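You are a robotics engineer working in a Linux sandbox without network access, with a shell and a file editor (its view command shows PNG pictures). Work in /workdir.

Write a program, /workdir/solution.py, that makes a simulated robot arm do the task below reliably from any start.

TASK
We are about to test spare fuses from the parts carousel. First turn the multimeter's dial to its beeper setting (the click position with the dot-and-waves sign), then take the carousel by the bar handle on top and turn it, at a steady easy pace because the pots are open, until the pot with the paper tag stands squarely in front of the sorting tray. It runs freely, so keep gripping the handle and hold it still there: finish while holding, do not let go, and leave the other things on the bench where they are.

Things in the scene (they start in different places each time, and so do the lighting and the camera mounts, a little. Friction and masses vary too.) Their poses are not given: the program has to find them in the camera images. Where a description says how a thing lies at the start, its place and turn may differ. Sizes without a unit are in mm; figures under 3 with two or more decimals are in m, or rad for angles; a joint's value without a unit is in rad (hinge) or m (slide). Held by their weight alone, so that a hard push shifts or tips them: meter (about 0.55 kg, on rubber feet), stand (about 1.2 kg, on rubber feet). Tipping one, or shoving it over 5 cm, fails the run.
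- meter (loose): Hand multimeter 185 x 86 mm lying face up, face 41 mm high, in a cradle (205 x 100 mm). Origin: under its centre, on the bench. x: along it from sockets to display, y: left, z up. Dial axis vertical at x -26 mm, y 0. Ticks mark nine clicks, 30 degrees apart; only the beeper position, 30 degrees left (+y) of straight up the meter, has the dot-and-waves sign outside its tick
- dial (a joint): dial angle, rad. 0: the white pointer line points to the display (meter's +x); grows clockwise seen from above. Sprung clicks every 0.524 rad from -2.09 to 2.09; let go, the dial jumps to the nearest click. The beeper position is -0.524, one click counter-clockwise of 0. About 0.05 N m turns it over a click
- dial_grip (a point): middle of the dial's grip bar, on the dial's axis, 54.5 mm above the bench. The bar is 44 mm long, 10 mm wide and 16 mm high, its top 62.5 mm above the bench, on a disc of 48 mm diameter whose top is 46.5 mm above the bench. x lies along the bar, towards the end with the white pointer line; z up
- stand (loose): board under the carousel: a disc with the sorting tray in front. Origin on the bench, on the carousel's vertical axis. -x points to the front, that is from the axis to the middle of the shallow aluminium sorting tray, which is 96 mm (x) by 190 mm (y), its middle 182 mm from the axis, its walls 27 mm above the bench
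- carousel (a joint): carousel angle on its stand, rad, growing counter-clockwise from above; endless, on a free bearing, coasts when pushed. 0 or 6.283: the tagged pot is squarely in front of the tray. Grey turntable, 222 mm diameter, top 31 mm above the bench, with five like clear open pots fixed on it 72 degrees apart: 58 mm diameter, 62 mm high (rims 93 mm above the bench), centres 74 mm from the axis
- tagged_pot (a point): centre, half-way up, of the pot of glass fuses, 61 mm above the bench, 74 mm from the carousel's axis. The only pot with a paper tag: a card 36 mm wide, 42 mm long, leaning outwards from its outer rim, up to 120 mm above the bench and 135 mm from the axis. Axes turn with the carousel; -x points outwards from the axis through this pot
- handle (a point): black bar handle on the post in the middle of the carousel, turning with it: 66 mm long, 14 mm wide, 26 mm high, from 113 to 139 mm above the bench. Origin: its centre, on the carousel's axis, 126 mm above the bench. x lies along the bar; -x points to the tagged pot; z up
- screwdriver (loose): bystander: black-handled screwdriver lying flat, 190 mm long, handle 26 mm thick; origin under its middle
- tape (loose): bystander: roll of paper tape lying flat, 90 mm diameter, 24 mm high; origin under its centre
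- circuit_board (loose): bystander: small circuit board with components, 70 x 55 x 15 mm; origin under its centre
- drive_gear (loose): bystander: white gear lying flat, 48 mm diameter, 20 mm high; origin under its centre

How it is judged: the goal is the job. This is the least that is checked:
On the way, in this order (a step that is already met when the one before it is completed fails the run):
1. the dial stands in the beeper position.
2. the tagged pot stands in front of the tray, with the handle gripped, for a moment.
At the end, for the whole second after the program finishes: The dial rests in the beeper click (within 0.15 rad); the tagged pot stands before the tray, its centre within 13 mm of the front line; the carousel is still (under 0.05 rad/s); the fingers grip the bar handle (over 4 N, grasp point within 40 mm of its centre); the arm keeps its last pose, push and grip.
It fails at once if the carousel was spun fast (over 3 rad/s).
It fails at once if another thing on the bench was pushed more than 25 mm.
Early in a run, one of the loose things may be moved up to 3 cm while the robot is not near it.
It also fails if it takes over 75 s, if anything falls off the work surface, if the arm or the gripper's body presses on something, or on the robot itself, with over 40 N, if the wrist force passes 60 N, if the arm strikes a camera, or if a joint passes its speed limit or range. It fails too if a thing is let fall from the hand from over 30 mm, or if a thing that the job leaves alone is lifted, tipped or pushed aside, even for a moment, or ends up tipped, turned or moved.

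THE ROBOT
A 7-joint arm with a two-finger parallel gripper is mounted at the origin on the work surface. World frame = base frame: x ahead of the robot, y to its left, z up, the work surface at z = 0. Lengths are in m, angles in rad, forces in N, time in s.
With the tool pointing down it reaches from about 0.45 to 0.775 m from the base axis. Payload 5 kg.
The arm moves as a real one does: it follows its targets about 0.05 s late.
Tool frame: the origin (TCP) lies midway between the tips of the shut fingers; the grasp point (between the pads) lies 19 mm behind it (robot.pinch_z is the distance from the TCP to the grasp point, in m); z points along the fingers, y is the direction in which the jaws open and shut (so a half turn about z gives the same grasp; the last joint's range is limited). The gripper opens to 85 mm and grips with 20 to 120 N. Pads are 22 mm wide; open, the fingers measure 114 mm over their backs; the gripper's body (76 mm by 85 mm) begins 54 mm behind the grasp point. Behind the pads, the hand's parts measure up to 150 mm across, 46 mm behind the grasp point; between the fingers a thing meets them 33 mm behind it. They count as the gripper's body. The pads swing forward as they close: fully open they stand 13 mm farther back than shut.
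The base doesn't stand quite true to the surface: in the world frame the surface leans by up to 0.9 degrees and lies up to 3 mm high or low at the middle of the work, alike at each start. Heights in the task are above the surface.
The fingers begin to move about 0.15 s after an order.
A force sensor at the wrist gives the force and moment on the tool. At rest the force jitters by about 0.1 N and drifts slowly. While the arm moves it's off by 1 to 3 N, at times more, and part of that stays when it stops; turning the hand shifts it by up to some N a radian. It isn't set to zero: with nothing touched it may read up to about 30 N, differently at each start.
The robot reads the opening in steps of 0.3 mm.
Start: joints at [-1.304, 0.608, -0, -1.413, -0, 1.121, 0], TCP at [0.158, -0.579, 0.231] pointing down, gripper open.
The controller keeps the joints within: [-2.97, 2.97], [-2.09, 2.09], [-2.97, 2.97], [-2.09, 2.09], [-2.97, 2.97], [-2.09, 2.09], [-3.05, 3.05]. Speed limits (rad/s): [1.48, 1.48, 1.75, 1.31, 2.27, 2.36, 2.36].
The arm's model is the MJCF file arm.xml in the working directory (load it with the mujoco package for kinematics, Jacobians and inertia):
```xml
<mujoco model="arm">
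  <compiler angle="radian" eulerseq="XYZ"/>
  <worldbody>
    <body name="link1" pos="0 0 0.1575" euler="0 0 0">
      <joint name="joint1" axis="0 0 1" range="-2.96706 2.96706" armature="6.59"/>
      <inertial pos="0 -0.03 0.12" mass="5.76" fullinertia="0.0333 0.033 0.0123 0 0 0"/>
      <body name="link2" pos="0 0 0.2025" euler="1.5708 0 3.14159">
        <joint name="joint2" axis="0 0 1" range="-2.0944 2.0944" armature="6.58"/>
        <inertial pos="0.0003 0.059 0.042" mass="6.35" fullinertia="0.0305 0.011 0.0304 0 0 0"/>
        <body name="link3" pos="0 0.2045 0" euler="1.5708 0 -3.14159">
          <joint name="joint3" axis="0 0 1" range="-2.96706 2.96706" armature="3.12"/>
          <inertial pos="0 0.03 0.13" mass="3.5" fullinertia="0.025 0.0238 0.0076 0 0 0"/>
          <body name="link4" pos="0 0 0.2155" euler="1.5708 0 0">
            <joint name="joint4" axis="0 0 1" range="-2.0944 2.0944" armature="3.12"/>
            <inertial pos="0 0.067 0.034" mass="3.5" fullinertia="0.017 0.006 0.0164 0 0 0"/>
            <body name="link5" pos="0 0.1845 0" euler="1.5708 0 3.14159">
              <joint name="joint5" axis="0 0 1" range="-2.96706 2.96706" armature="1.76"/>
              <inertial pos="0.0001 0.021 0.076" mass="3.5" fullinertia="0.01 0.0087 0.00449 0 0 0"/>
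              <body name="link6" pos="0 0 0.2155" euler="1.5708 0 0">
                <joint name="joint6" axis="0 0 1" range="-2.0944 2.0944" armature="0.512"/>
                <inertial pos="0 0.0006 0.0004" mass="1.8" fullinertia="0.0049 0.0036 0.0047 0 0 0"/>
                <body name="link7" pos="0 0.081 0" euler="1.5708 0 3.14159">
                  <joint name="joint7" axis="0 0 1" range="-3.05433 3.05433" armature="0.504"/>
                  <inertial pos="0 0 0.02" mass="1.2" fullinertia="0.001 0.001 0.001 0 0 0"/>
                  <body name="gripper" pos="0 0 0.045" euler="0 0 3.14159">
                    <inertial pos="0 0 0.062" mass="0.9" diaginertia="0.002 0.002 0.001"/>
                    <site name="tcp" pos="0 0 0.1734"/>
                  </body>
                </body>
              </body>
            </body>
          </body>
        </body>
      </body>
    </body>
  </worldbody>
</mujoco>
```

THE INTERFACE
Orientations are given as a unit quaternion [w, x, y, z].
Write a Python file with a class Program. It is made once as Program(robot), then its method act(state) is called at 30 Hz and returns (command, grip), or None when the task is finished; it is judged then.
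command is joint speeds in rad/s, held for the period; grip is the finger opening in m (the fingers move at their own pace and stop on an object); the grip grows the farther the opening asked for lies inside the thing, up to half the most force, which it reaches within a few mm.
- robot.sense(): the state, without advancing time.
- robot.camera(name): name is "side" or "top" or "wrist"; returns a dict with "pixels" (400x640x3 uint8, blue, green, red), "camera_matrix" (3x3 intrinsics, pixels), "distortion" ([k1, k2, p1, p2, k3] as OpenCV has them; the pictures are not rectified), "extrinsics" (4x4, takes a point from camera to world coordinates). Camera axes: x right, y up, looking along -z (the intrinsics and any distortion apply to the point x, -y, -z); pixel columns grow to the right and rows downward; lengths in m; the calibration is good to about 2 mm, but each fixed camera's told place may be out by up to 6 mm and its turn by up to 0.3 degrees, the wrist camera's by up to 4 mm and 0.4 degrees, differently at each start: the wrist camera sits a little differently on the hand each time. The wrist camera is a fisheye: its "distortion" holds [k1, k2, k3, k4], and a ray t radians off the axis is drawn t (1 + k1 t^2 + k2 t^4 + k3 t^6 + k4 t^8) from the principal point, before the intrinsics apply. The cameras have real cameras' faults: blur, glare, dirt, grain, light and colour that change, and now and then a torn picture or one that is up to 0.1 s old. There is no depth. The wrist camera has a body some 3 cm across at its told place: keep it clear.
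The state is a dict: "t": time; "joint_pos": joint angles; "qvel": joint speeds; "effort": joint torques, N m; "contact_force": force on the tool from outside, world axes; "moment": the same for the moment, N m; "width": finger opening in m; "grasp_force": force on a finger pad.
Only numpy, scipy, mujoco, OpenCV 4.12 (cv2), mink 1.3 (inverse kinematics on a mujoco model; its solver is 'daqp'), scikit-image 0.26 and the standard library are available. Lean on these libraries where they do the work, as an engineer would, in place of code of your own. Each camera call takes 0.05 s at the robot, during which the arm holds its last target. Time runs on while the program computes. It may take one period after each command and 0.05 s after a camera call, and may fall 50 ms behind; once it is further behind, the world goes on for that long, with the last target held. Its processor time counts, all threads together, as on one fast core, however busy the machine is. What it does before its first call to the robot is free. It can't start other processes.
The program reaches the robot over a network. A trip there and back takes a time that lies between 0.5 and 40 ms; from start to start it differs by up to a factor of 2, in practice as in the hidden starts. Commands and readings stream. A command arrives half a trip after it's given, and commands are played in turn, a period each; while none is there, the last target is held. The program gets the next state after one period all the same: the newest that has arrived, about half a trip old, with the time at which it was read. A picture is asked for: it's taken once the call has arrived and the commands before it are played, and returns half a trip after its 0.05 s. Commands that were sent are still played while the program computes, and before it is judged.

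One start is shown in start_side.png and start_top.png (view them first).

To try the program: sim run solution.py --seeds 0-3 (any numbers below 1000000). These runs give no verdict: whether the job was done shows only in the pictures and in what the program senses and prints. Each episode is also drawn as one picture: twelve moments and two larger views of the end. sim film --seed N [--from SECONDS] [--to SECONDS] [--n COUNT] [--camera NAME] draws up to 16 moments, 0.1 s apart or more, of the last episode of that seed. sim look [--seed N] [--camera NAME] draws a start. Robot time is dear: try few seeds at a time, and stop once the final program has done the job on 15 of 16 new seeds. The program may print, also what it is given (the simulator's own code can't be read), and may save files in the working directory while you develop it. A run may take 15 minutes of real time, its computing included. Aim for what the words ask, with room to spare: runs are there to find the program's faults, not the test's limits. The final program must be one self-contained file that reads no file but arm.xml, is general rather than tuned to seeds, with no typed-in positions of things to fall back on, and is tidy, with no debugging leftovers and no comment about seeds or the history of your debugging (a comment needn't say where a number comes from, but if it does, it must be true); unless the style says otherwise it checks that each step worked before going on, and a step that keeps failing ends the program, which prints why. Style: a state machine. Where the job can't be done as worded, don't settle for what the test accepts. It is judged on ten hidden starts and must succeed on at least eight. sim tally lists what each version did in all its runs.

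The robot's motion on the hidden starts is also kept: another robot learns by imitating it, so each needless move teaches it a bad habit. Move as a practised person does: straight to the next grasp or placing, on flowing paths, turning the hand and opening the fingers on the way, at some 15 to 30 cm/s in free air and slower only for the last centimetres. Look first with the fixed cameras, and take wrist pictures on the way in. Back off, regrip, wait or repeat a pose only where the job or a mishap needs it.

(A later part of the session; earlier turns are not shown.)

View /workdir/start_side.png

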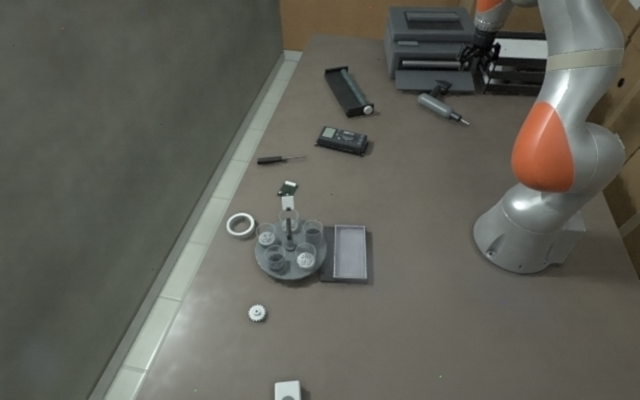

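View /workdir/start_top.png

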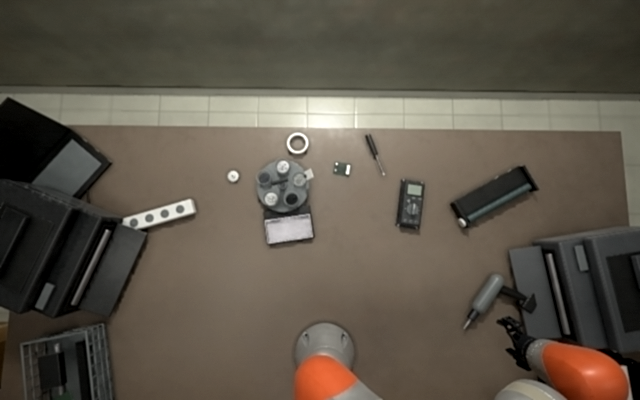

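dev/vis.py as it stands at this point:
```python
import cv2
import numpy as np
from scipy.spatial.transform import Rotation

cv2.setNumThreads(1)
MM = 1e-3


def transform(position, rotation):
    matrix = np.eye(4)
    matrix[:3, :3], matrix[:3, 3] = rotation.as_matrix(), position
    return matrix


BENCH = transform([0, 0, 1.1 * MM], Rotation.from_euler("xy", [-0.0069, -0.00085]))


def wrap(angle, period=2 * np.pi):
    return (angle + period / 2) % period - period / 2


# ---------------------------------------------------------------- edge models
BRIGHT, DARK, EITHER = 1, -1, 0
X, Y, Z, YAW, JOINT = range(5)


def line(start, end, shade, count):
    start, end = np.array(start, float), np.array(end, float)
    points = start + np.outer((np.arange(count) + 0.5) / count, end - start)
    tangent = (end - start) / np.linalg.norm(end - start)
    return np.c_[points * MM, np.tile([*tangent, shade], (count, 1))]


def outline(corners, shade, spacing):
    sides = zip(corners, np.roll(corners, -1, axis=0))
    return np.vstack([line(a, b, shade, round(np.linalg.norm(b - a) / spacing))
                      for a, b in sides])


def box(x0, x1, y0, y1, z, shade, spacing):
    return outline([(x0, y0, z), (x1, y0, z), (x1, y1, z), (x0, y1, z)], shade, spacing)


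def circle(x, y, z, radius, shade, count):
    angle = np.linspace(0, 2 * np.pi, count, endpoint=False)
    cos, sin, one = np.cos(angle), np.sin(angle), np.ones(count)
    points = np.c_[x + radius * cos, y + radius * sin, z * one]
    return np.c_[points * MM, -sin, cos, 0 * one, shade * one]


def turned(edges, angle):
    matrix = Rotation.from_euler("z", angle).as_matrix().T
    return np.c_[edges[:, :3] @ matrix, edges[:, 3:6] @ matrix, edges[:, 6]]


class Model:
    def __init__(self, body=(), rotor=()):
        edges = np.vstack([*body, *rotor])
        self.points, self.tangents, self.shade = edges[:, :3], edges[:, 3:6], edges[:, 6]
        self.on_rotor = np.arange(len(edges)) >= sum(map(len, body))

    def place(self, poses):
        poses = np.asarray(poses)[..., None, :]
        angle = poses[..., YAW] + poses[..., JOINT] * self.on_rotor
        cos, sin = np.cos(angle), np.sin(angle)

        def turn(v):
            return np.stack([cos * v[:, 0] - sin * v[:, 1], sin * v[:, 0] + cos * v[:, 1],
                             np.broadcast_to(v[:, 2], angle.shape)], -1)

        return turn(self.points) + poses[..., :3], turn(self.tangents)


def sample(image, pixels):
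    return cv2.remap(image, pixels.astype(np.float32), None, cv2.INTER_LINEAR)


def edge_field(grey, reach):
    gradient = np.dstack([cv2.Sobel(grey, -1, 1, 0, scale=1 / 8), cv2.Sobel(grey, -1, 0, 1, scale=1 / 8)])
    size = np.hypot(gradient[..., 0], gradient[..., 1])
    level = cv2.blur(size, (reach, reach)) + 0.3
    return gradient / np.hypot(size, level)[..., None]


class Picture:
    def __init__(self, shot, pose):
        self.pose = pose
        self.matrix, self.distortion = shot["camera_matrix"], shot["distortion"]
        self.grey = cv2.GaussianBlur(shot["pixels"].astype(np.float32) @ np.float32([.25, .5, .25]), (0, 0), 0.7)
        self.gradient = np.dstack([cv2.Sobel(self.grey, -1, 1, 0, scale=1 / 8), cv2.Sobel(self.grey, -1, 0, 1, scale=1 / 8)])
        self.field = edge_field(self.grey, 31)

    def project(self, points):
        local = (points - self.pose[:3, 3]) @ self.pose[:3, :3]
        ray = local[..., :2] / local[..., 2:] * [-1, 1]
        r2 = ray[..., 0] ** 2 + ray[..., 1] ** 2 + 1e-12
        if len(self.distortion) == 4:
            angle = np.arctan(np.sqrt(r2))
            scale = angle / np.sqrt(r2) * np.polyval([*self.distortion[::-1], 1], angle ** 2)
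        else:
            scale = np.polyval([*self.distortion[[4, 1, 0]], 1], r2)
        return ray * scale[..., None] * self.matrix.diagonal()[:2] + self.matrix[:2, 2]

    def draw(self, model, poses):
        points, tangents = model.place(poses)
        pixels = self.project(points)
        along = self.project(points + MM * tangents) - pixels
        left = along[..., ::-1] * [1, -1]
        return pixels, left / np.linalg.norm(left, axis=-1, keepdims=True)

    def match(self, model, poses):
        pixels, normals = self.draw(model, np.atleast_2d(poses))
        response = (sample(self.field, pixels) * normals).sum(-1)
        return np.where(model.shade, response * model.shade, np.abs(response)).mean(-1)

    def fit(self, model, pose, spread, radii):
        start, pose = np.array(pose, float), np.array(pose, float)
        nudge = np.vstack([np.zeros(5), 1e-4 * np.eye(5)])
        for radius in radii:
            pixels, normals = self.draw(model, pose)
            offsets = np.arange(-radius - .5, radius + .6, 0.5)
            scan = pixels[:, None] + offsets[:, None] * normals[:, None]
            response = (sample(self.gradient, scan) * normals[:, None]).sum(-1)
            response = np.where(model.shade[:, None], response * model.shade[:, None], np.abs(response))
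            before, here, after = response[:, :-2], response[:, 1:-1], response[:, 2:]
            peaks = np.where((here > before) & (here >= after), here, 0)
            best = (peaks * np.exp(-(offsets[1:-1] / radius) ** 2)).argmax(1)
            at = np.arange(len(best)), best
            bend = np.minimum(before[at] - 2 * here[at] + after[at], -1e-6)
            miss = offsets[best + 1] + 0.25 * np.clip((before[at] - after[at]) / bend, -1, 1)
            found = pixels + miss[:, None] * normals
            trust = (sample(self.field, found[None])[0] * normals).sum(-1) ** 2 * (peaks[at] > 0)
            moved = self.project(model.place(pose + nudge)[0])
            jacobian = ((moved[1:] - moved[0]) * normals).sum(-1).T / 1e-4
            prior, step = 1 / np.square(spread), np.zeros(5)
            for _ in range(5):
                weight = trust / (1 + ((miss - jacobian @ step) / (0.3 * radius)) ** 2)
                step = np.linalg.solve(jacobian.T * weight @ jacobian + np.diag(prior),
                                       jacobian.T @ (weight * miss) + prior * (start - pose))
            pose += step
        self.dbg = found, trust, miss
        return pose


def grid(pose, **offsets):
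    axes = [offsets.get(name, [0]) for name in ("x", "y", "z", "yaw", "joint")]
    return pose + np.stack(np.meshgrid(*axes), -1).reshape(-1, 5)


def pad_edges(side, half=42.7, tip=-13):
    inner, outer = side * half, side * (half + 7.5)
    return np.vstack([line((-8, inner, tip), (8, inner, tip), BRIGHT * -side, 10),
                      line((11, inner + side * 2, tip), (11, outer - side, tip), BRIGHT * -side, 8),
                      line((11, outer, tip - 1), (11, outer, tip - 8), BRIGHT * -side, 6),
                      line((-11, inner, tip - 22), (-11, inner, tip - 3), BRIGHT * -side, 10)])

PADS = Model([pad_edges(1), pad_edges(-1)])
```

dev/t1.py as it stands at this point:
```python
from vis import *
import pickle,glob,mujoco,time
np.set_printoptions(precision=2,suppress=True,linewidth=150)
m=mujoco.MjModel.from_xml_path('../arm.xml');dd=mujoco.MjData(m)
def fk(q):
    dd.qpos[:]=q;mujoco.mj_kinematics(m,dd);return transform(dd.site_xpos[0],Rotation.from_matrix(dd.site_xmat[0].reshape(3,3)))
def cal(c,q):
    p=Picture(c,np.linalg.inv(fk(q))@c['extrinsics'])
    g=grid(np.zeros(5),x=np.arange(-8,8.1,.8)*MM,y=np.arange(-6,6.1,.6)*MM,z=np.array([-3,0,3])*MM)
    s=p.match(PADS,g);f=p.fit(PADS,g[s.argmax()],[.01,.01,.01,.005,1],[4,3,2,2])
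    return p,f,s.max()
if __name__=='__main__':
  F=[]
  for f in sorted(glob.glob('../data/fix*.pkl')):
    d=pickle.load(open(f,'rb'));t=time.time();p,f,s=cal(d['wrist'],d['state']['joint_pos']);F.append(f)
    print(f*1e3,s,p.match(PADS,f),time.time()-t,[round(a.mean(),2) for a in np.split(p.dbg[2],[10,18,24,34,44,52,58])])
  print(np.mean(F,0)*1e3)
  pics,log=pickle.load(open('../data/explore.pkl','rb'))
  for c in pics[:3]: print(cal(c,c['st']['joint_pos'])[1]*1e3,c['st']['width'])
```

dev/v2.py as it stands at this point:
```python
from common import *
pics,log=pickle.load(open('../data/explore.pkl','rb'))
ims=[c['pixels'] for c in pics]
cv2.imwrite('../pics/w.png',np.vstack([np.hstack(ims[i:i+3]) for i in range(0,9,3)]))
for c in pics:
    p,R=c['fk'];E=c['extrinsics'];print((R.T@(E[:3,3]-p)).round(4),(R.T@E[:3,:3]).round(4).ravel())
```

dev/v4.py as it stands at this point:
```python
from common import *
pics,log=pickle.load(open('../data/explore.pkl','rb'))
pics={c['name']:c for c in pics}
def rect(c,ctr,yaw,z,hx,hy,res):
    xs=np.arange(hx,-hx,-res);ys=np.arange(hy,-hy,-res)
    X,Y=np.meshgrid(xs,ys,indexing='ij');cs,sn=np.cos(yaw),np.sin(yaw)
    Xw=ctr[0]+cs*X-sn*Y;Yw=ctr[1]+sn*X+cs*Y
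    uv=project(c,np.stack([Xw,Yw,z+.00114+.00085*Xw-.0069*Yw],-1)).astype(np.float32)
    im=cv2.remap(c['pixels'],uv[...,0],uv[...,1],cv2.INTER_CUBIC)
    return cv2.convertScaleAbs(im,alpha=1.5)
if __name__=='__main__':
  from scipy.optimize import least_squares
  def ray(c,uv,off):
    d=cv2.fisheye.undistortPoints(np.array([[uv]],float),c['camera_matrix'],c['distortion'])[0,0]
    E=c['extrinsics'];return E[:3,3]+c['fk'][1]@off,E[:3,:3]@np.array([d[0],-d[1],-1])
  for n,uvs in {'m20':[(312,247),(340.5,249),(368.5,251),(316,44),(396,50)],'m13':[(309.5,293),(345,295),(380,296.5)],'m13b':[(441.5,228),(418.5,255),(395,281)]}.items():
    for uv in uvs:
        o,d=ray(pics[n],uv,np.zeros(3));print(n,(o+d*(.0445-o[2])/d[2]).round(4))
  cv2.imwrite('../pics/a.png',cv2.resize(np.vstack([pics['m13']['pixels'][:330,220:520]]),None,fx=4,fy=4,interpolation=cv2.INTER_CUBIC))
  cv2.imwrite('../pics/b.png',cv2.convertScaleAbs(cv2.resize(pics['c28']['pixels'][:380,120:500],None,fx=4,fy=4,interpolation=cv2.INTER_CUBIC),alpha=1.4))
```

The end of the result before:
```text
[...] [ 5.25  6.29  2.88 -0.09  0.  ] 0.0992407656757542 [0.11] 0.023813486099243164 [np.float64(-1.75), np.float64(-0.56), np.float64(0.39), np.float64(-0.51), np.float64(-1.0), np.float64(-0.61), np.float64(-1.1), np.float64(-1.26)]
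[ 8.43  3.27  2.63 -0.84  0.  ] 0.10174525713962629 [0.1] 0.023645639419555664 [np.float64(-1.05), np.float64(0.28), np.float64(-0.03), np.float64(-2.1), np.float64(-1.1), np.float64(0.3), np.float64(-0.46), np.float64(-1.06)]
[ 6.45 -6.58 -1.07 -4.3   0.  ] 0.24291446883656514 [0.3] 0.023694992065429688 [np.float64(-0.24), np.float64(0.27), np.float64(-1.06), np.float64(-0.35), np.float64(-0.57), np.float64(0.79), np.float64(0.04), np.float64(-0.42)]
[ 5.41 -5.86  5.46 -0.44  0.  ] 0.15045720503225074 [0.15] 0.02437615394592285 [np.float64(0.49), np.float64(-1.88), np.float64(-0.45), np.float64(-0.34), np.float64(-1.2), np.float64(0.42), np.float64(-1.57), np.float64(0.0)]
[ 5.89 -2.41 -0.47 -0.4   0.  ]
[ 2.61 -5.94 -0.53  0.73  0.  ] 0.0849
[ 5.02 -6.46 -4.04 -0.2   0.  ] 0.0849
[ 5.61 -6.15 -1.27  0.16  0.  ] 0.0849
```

```bash
cd /workdir/dev; sed -i 's/BRIGHT \* -side/BRIGHT * side/' vis.py; sed -i 's/\[round(a.mean(),2) for a in np.split(p.dbg\[2\],\[10,18,24,34,44,52,58\])\]/np.array([a.mean() for a in np.split(p.dbg[2],[10,18,24,34,44,52,58])])/' t1.py; python t1.py
```

```text
[-4.38  1.22 -0.76  4.27  0.  ] 0.7867317209912084 [0.75] 0.03436684608459473 [ 0.37 -0.51  0.71 -2.25 -0.19  0.05  0.09  1.75]
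[-3.73  1.73 -2.04 -3.99  0.  ] 0.7765881344292751 [0.74] 0.03275656700134277 [ 0.78 -0.06  0.94 -2.25  0.04  0.19  0.79  1.83]
[-2.8  -1.98 -1.91 -1.83  0.  ] 0.7550114145088553 [0.71] 0.02629232406616211 [ 0.59 -0.27  0.48 -2.23 -0.18  0.21 -0.08  1.29]
[-1.16  0.7  -2.63 -1.    0.  ] 0.7289154038000282 [0.7] 0.023871660232543945 [ 0.08 -0.01  1.4  -0.68 -0.11  0.1   0.22  1.65]
[-0.75  0.66  2.14 -3.02  0.  ] 0.7373424194724406 [0.7] 0.023830652236938477 [ 0.61 -0.13  0.64 -2.23 -0.05  0.12  0.1   0.72]
[1.22 1.54 1.   2.63 0.  ] 0.7426166903092581 [0.69] 0.022963285446166992 [ 0.16 -0.2   1.28 -0.66 -0.12  0.07  0.13  1.41]
[ 0.84  1.89 -3.81  1.45  0.  ] 0.6312584777947964 [0.53] 0.024237632751464844 [-0.03 -2.25 -2.25  0.03 -0.09  0.87 -1.39  0.07]
[-1.46 -0.47 -2.   -2.5   0.  ] 0.7017484203254355 [0.68] 0.024211883544921875 [ 0.18 -0.01  1.15 -0.17 -0.13  0.13  0.15  1.8 ]
[-2.16 -0.73 -2.15  3.16  0.  ] 0.8483554045856146 [0.81] 0.023999452590942383 [ 0.41 -0.52  0.29 -2.14 -0.25  0.09 -0.04  1.86]
[-3.73 -1.89  0.71 -2.03  0.  ] 0.863634046911428 [0.76] 0.02288031578063965 [ 0.21 -0.17  0.87 -2.25 -0.22  0.2   0.03  1.8 ]
[-1.43  2.24 -2.07  0.61  0.  ] 0.8827634067461617 [0.75] 0.025564193725585938 [ 0.67 -0.35  0.8  -2.25 -0.11  0.12  0.11  1.97]
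[-4.38  1.89 -0.33  1.16  0.  ] 0.8487701206962607 [0.83] 0.023378372192382812 [ 0.64 -0.75  0.35 -1.78 -0.08  0.19  0.12  1.24]
[-1.99  0.57 -1.15 -0.09  0.  ]
[-4.54  1.23 -0.42  3.89  0.  ] 0.0849
[-4.48  1.36 -0.2   1.24  0.  ] 0.0849
[-4.49  1.36 -0.21  1.24  0.  ] 0.0849
```

```bash
cd /workdir/dev; cat > t2.py <<'E'
from t1 import *
import t1
from scipy.optimize import least_squares
D=[pickle.load(open(f,'rb')) for f in sorted(glob.glob('../data/fix*.pkl'))]
def mk(v):
    half,tilt,wid,th=v;tip=-13
    def pe(side):
        inner, outer = side * half, side * (half + th)
        return np.vstack([line((-8, inner, tip), (8, inner, tip), BRIGHT * side, 10),
                      line((wid, inner + side * 2, tip), (wid, outer - side, tip), BRIGHT * side, 8),
                      line((wid, outer+side*tilt*1, tip - 1), (wid, outer+side*tilt*8, tip - 8), BRIGHT * side, 6),
                      line((-wid, inner+side*tilt*22, tip - 22), (-wid, inner+side*tilt*3, tip - 3), BRIGHT * side, 10)])
    return Model([pe(1),pe(-1)])
v=np.array([42.7,0,10,7.3])
for it in range(4):
    t1.PADS=mk(v);obs=[]
    for d in D:
        p,f,s=cal(d['wrist'],d['state']['joint_pos']);obs.append((p,f,*p.dbg))
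        if it==3: print(f*1e3,s,p.match(t1.PADS,f),np.array([a.mean() for a in np.split(p.dbg[2],[10,18,24,34,44,52,58])]))
    def res(x):
        M=mk(x[:4]);r=[]
        for (p,f,found,trust,miss),ff in zip(obs,x[4:].reshape(-1,4)):
            px,n=p.draw(M,np.r_[ff*1e-3,0]);r.append(((found-px)*n).sum(-1)*np.sqrt(trust));r.append(ff*[.02,.02,.1,.1])
        return np.concatenate(r)
    x=least_squares(res,np.r_[v,np.array([o[1][:4]*1e3 for o in obs]).ravel()],loss='cauchy',f_scale=.5).x;v=x[:4];print(v,x[4:].reshape(-1,4).mean(0))
ims=[]
for p,f,found,trust,miss in obs:
    im=cv2.cvtColor(cv2.resize(p.grey,None,fx=4,fy=4,interpolation=cv2.INTER_CUBIC).clip(0,255).astype(np.uint8),8)
    for u in p.draw(t1.PADS,f)[0]: cv2.circle(im,tuple(((u+.5)*4-.5).round().astype(int)),2,(0,0,255),-1)
    ims.append(np.hstack([im[1040:1500,700:1020],im[1040:1500,1820:2140]]))
cv2.imwrite('../pics/f.png',np.vstack([np.hstack(ims[i:i+3]) for i in (0,6)]))
E
python t2.py
```

View /workdir/pics/f.png

```text
[43.    0.   10.02  7.74] [-1.87  0.67 -0.02 -0.32]
[43.    0.   10.02  7.74] [-1.86  0.66 -0.02 -0.3 ]
[43.    0.   10.02  7.74] [-1.86  0.66 -0.02 -0.3 ]
[-4.05  1.35  0.37  3.64  0.  ] 0.9766307541650566 [0.98] [ 0.09 -0.18  0.86  0.07  0.04 -0.1   0.17  0.05]
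[-3.29  1.86 -1.07 -4.86  0.  ] 0.8611808656898841 [0.96] [ 0.15  0.    1.27 -0.04  0.16  0.05  1.02  0.08]
[-2.57 -1.95 -0.61 -1.44  0.  ] 0.9326758518438459 [0.98] [ 0.11  0.06  0.81  0.05 -0.08  0.13  0.15  0.15]
[-0.73  0.86 -1.64 -2.15  0.  ] 0.8830218981449429 [0.98] [ 0.21 -0.11  0.92 -0.04  0.18 -0.04  0.29 -0.  ]
[-0.41  0.74  3.31 -2.67  0.  ] 0.9516311784868916 [0.98] [0.01 0.05 0.94 0.14 0.05 0.05 0.3  0.11]
[1.62 1.68 2.08 2.06 0.  ] 0.9411727217817476 [0.96] [ 0.07 -0.14  1.18  0.05  0.12 -0.12  0.22  0.  ]
[-1.01  1.99 -3.03 -1.21  0.  ] 0.9612229461312869 [0.98] [ 0.12 -0.1   0.84  0.02 -0.13  0.14  0.35  0.37]
[-1.05 -0.34 -0.99 -3.31  0.  ] 0.9269702698811308 [0.98] [ 0.2  -0.06  0.78 -0.02  0.13 -0.    0.29  0.01]
[-2.02 -0.66 -0.83  4.19  0.  ] 0.9518860819215768 [0.97] [-0.06 -0.05  0.74  0.27 -0.06 -0.04 -0.03  0.01]
[-3.37 -1.77  1.79 -2.39  0.  ] 0.9223685616351576 [0.98] [ 0.16 -0.11  0.62  0.03  0.06  0.05  0.15  0.04]
[-1.02  2.36 -0.98  0.56  0.  ] 0.9169233949992862 [0.97] [ 0.01 -0.05  1.26  0.07  0.04 -0.11  0.31  0.12]
[-4.33  1.87  1.2   3.9   0.  ] 0.9536453842802681 [0.98] [-0.05 -0.06  1.17  0.15 -0.02 -0.15  0.32  0.18]
[43.    0.   10.02  7.74] [-1.86  0.66 -0.02 -0.3 ]
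```

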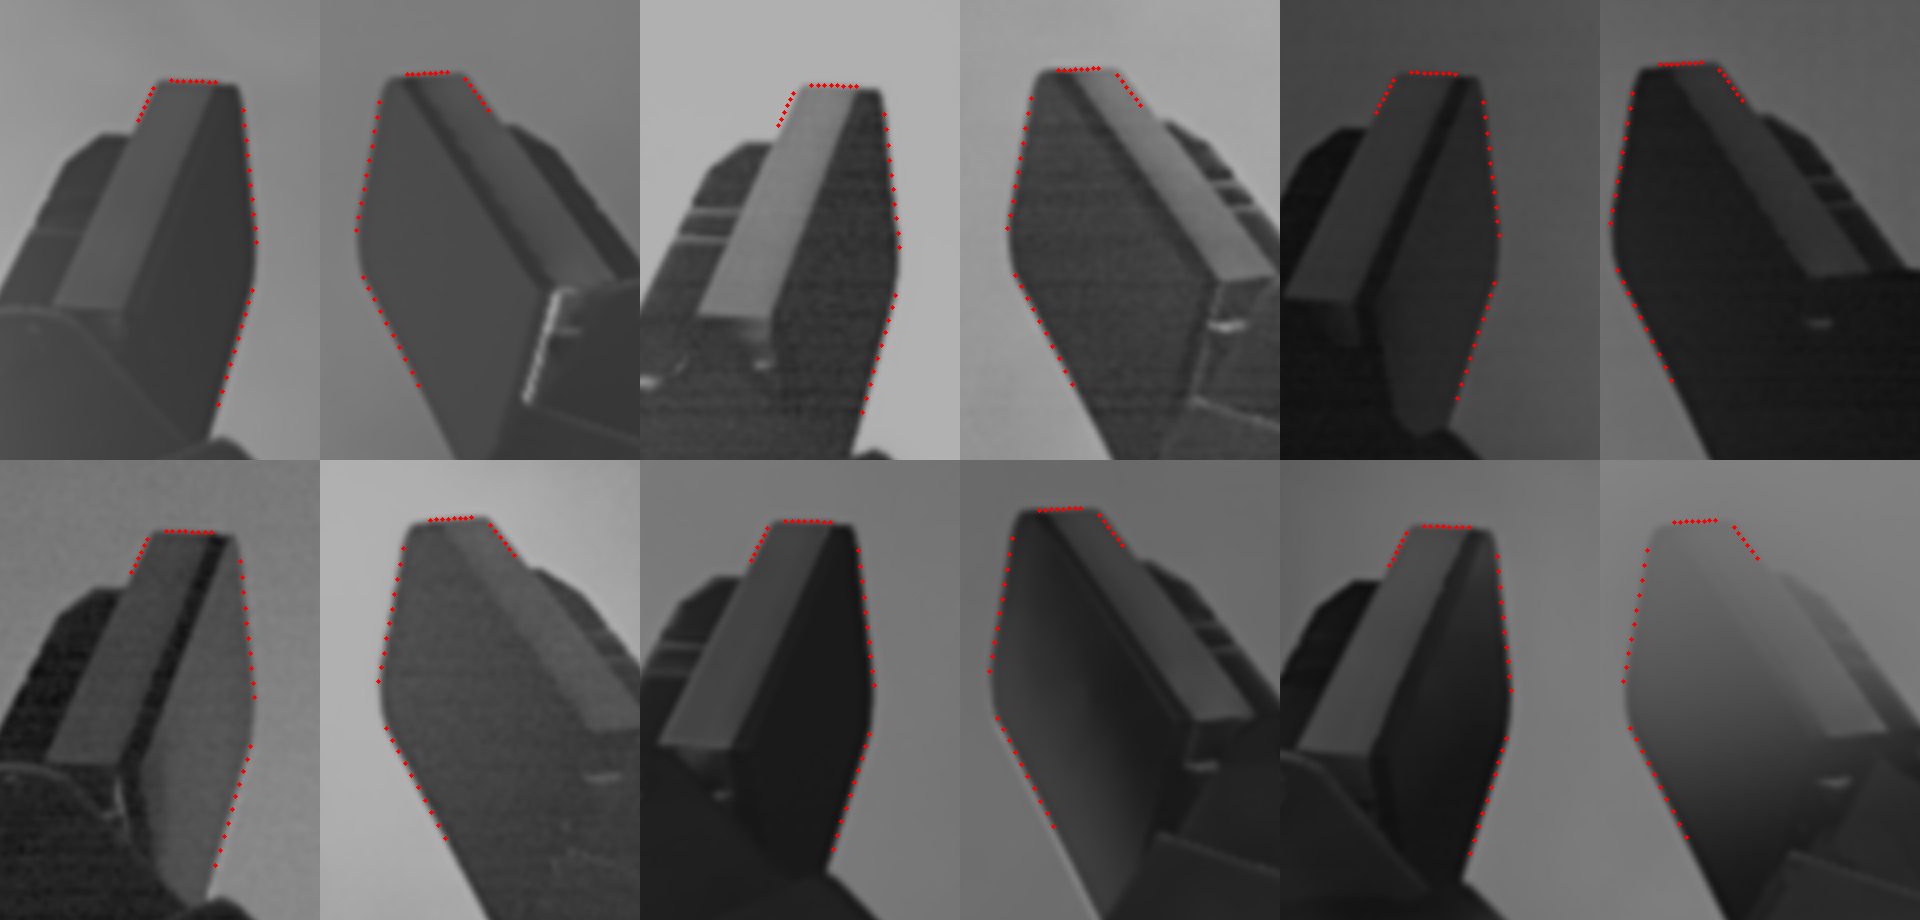

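```bash
cd /workdir/dev; python - <<'E'
s=open('vis.py').read()
s=s.replace('half=42.7','half=43').replace('half + 7.5','half + 7.4').replace('(11,','(10,').replace('(-11,','(-10,')
open('vis.py','w').write(s)
E
cat > t3.py <<'E'
from t1 import *
from scipy.optimize import least_squares
pics,log=pickle.load(open('../data/explore.pkl','rb'));pics={c['name']:c for c in pics}
f=cal(pics['m20'],pics['m20']['st']['joint_pos'])[1];print(f*1e3)
def pose(c,f):
    T=fk(c['st']['joint_pos']);C=np.linalg.inv(transform(f[:3],Rotation.from_euler('z',f[3])))
    return np.linalg.inv(BENCH)@T@C@np.linalg.inv(T)@c['extrinsics']
P={n:Picture(c,pose(c,f)) for n,c in pics.items()}
def back(n,uv,z):
    p=P[n];return least_squares(lambda x:p.project(np.r_[x,z*MM])-uv,p.pose[:2,3]).x
def tri(obs):
    return least_squares(lambda x:np.concatenate([P[n].project(x)-uv for n,uv in obs]),np.r_[P[obs[0][0]].pose[:2,3],0])
def rect(n,ctr,yaw,z,hx,hy,res,g=10):
    xs=np.arange(hx,-hx,-res);ys=np.arange(hy,-hy,-res)
    X,Y=np.meshgrid(xs*MM,ys*MM,indexing='ij');cs,sn=np.cos(yaw),np.sin(yaw)
    im=sample(pics[n]['pixels'],P[n].project(np.stack([ctr[0]+cs*X-sn*Y,ctr[1]+sn*X+cs*Y,X*0+z*MM],-1)))
    im=cv2.convertScaleAbs(im,alpha=1.4);o=im.copy()
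    for v in range(-300,300,g):
        c=(0,0,255) if v%50==0 else (0,255,255)
        cv2.line(o,(0,round((hx-v)/res)),(9999,round((hx-v)/res)),c);cv2.line(o,(round((hy-v)/res),0),(round((hy-v)/res),9999),c)
    return cv2.addWeighted(im,.7,o,.3,0)
if __name__=='__main__':
    A=lambda u,v:np.array([(u+.5)/4-.5+220,(v+.5)/4-.5])
    ticks=[(355,964),(334,870),(366,777),(445,710),(549,691),(648,722),(710,798),(724,893),(686,981)]
    T=np.array([back('m13',A(*t),41) for t in ticks]);ang=np.radians(np.arange(120,-121,-30))
    r=least_squares(lambda x:(x[:2]+x[3]*np.c_[np.cos(ang+x[2]),np.sin(ang+x[2])]-T).ravel(),[.39,-.32,-.3,.03]);c,yaw=r.x[:2],r.x[2];print(r.x*1e3,np.abs(r.fun).max()*1e3)
    R=Rotation.from_euler('z',yaw).as_matrix()[:2,:2]
    for nm,pts,z in [('disp',[(381,143),(797,181),(771,468),(363,437)],42),('btn',[(514,527),(607,532),(605,582),(513,573),(704,542),(792,548),(789,595),(700,587)],43),('sock',[(361,1172),(501,1181),(640,1186),(321,1172),(341,1172)],42),('tick',[(549,674),(549,708),(544,691),(554,691)],41),('ptr',[(547,785),(564,785),(551,930),(533,930),(497,1075),(556,1078),(522,781),(581,783)],62.5),('sign',[(427,672),(400,625)],41)]:
        print(nm,np.array([(back('m13',A(*p),z)-c)@R*1e3 for p in pts]).round(1).tolist())
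    cv2.imwrite('../pics/a.png',np.hstack([rect(n,c,yaw,z,140,70,.2) for n,z in [('m20',41),('m13b',41),('m20',10)]]))
    B=lambda u,v:np.array([(u+.5)/4-.5+120,(v+.5)/4-.5])
    C=np.array([back('c28',B(*p),93) for p in [(490,448),(901,287),(1167,622),(934,958),(539,863)]]);c2=C.mean(0);d=c2-C[0];cy=np.arctan2(d[1],d[0]);print(c2,cy,np.linalg.norm(C-c2,axis=1))
    tr=np.array([back('c28',B(*p),27) for p in [(250,876),(883,1183),(724,1417),(144,1139)]]);d=tr[0]+tr[1]-tr[2]-tr[3];sy=np.arctan2(d[1],d[0]);R=Rotation.from_euler('z',sy).as_matrix()[:2,:2];print(sy,(tr-c2)@R*1e3)
    print('board',(back('c28',B(312,718),14)-c2)@R*1e3)
    R=Rotation.from_euler('z',cy).as_matrix()[:2,:2]
    for p,z in [((265,234),120),((174,402),120),((425,305),93),((340,455),93),((381,345),98),((345,400),98),((415,360),95),((381,415),95)]:print((back('c28',B(*p),z)-c2)@R*1e3)
    for o in [[('c28',B(895,289)),('c20',(447,150)),('c20b',(229.5,223.5))],[('c28',B(1130,585)),('c20',(388,240)),('c20b',(284,112))],[('c28',B(533,428)),('c20',(351,59))],[('c28',B(563,806)),('c20',(246,124)),('c20b',(419,243))],[('c28',B(926,895)),('c20',(274,235)),('c20b',(409,132))]]:
        r=tri(o);print('fill',(r.x[:2]-c2)@R*1e3,r.x[2]*1e3,r.fun)
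    cv2.imwrite('../pics/b.png',np.vstack([np.hstack([rect(n,c2,cy,z,140,115,.35) for n in ['c28','c20','c20b']]) for z in [93,48]]))
E
python t3.py
```

View /workdir/pics/a.png

View /workdir/pics/b.png

```text
[-4.39  1.37  1.17  4.46  0.  ]
[ 384.93 -325.69 -357.52   28.88] 0.2133340104371606
disp [[103.3, 28.2], [103.2, -28.3], [63.0, -28.2], [62.9, 28.2]]
btn [[52.0, 6.9], [52.3, -5.9], [45.3, -6.3], [45.6, 6.5], [52.0, -19.6], [52.2, -32.1], [45.5, -32.5], [45.6, -19.6]]
sock [[-49.8, 22.2], [-50.1, 0.1], [-50.0, -22.0], [-50.3, 28.4], [-50.1, 25.3]]
tick [[31.2, 0.2], [26.3, -0.3], [28.7, 0.7], [28.8, -0.7]]
ptr [[21.5, 1.3], [21.6, -0.9], [1.3, -1.1], [1.1, 1.3], [-20.9, 4.3], [-20.9, -3.9], [21.8, 4.6], [22.0, -3.1]]
sign [[30.4, 17.3], [36.9, 21.5]]
[0.54 0.14] -2.1328979753541875 [0.07 0.07 0.07 0.07 0.07]
-0.4918974332961482 [[-135.88   92.13]
 [-134.15  -96.7 ]
 [-228.47  -96.44]
 [-228.     91.86]]
board [-93.24  95.8 ]
[-129.46   17.78]
[-129.57  -18.59]
[-100.82   17.95]
[-100.7   -17.13]
[-103.53    7.32]
[-104.4    -5.85]
[-96.54   7.75]
[-96.97  -5.31]
fill [-21.73  70.7 ] 61.296237580261796 [ 1.01 -0.56 -0.54 -0.1   0.27  0.51]
fill [61.12 42.9 ] 36.329921967341626 [-1.96 -1.24 -1.33  1.6  -1.1  -0.36]
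fill [-76.28  -1.58] 31.39989664186656 [-0.98 -0.99 -0.38  1.02]
fill [-23.07 -72.87] 48.585493077919416 [-1.13  0.   -1.2   0.82 -1.75 -0.23]
fill [ 61.02 -47.36] 46.53896467043495 [-2.92  0.64 -1.32  1.39 -2.69 -0.79]
```

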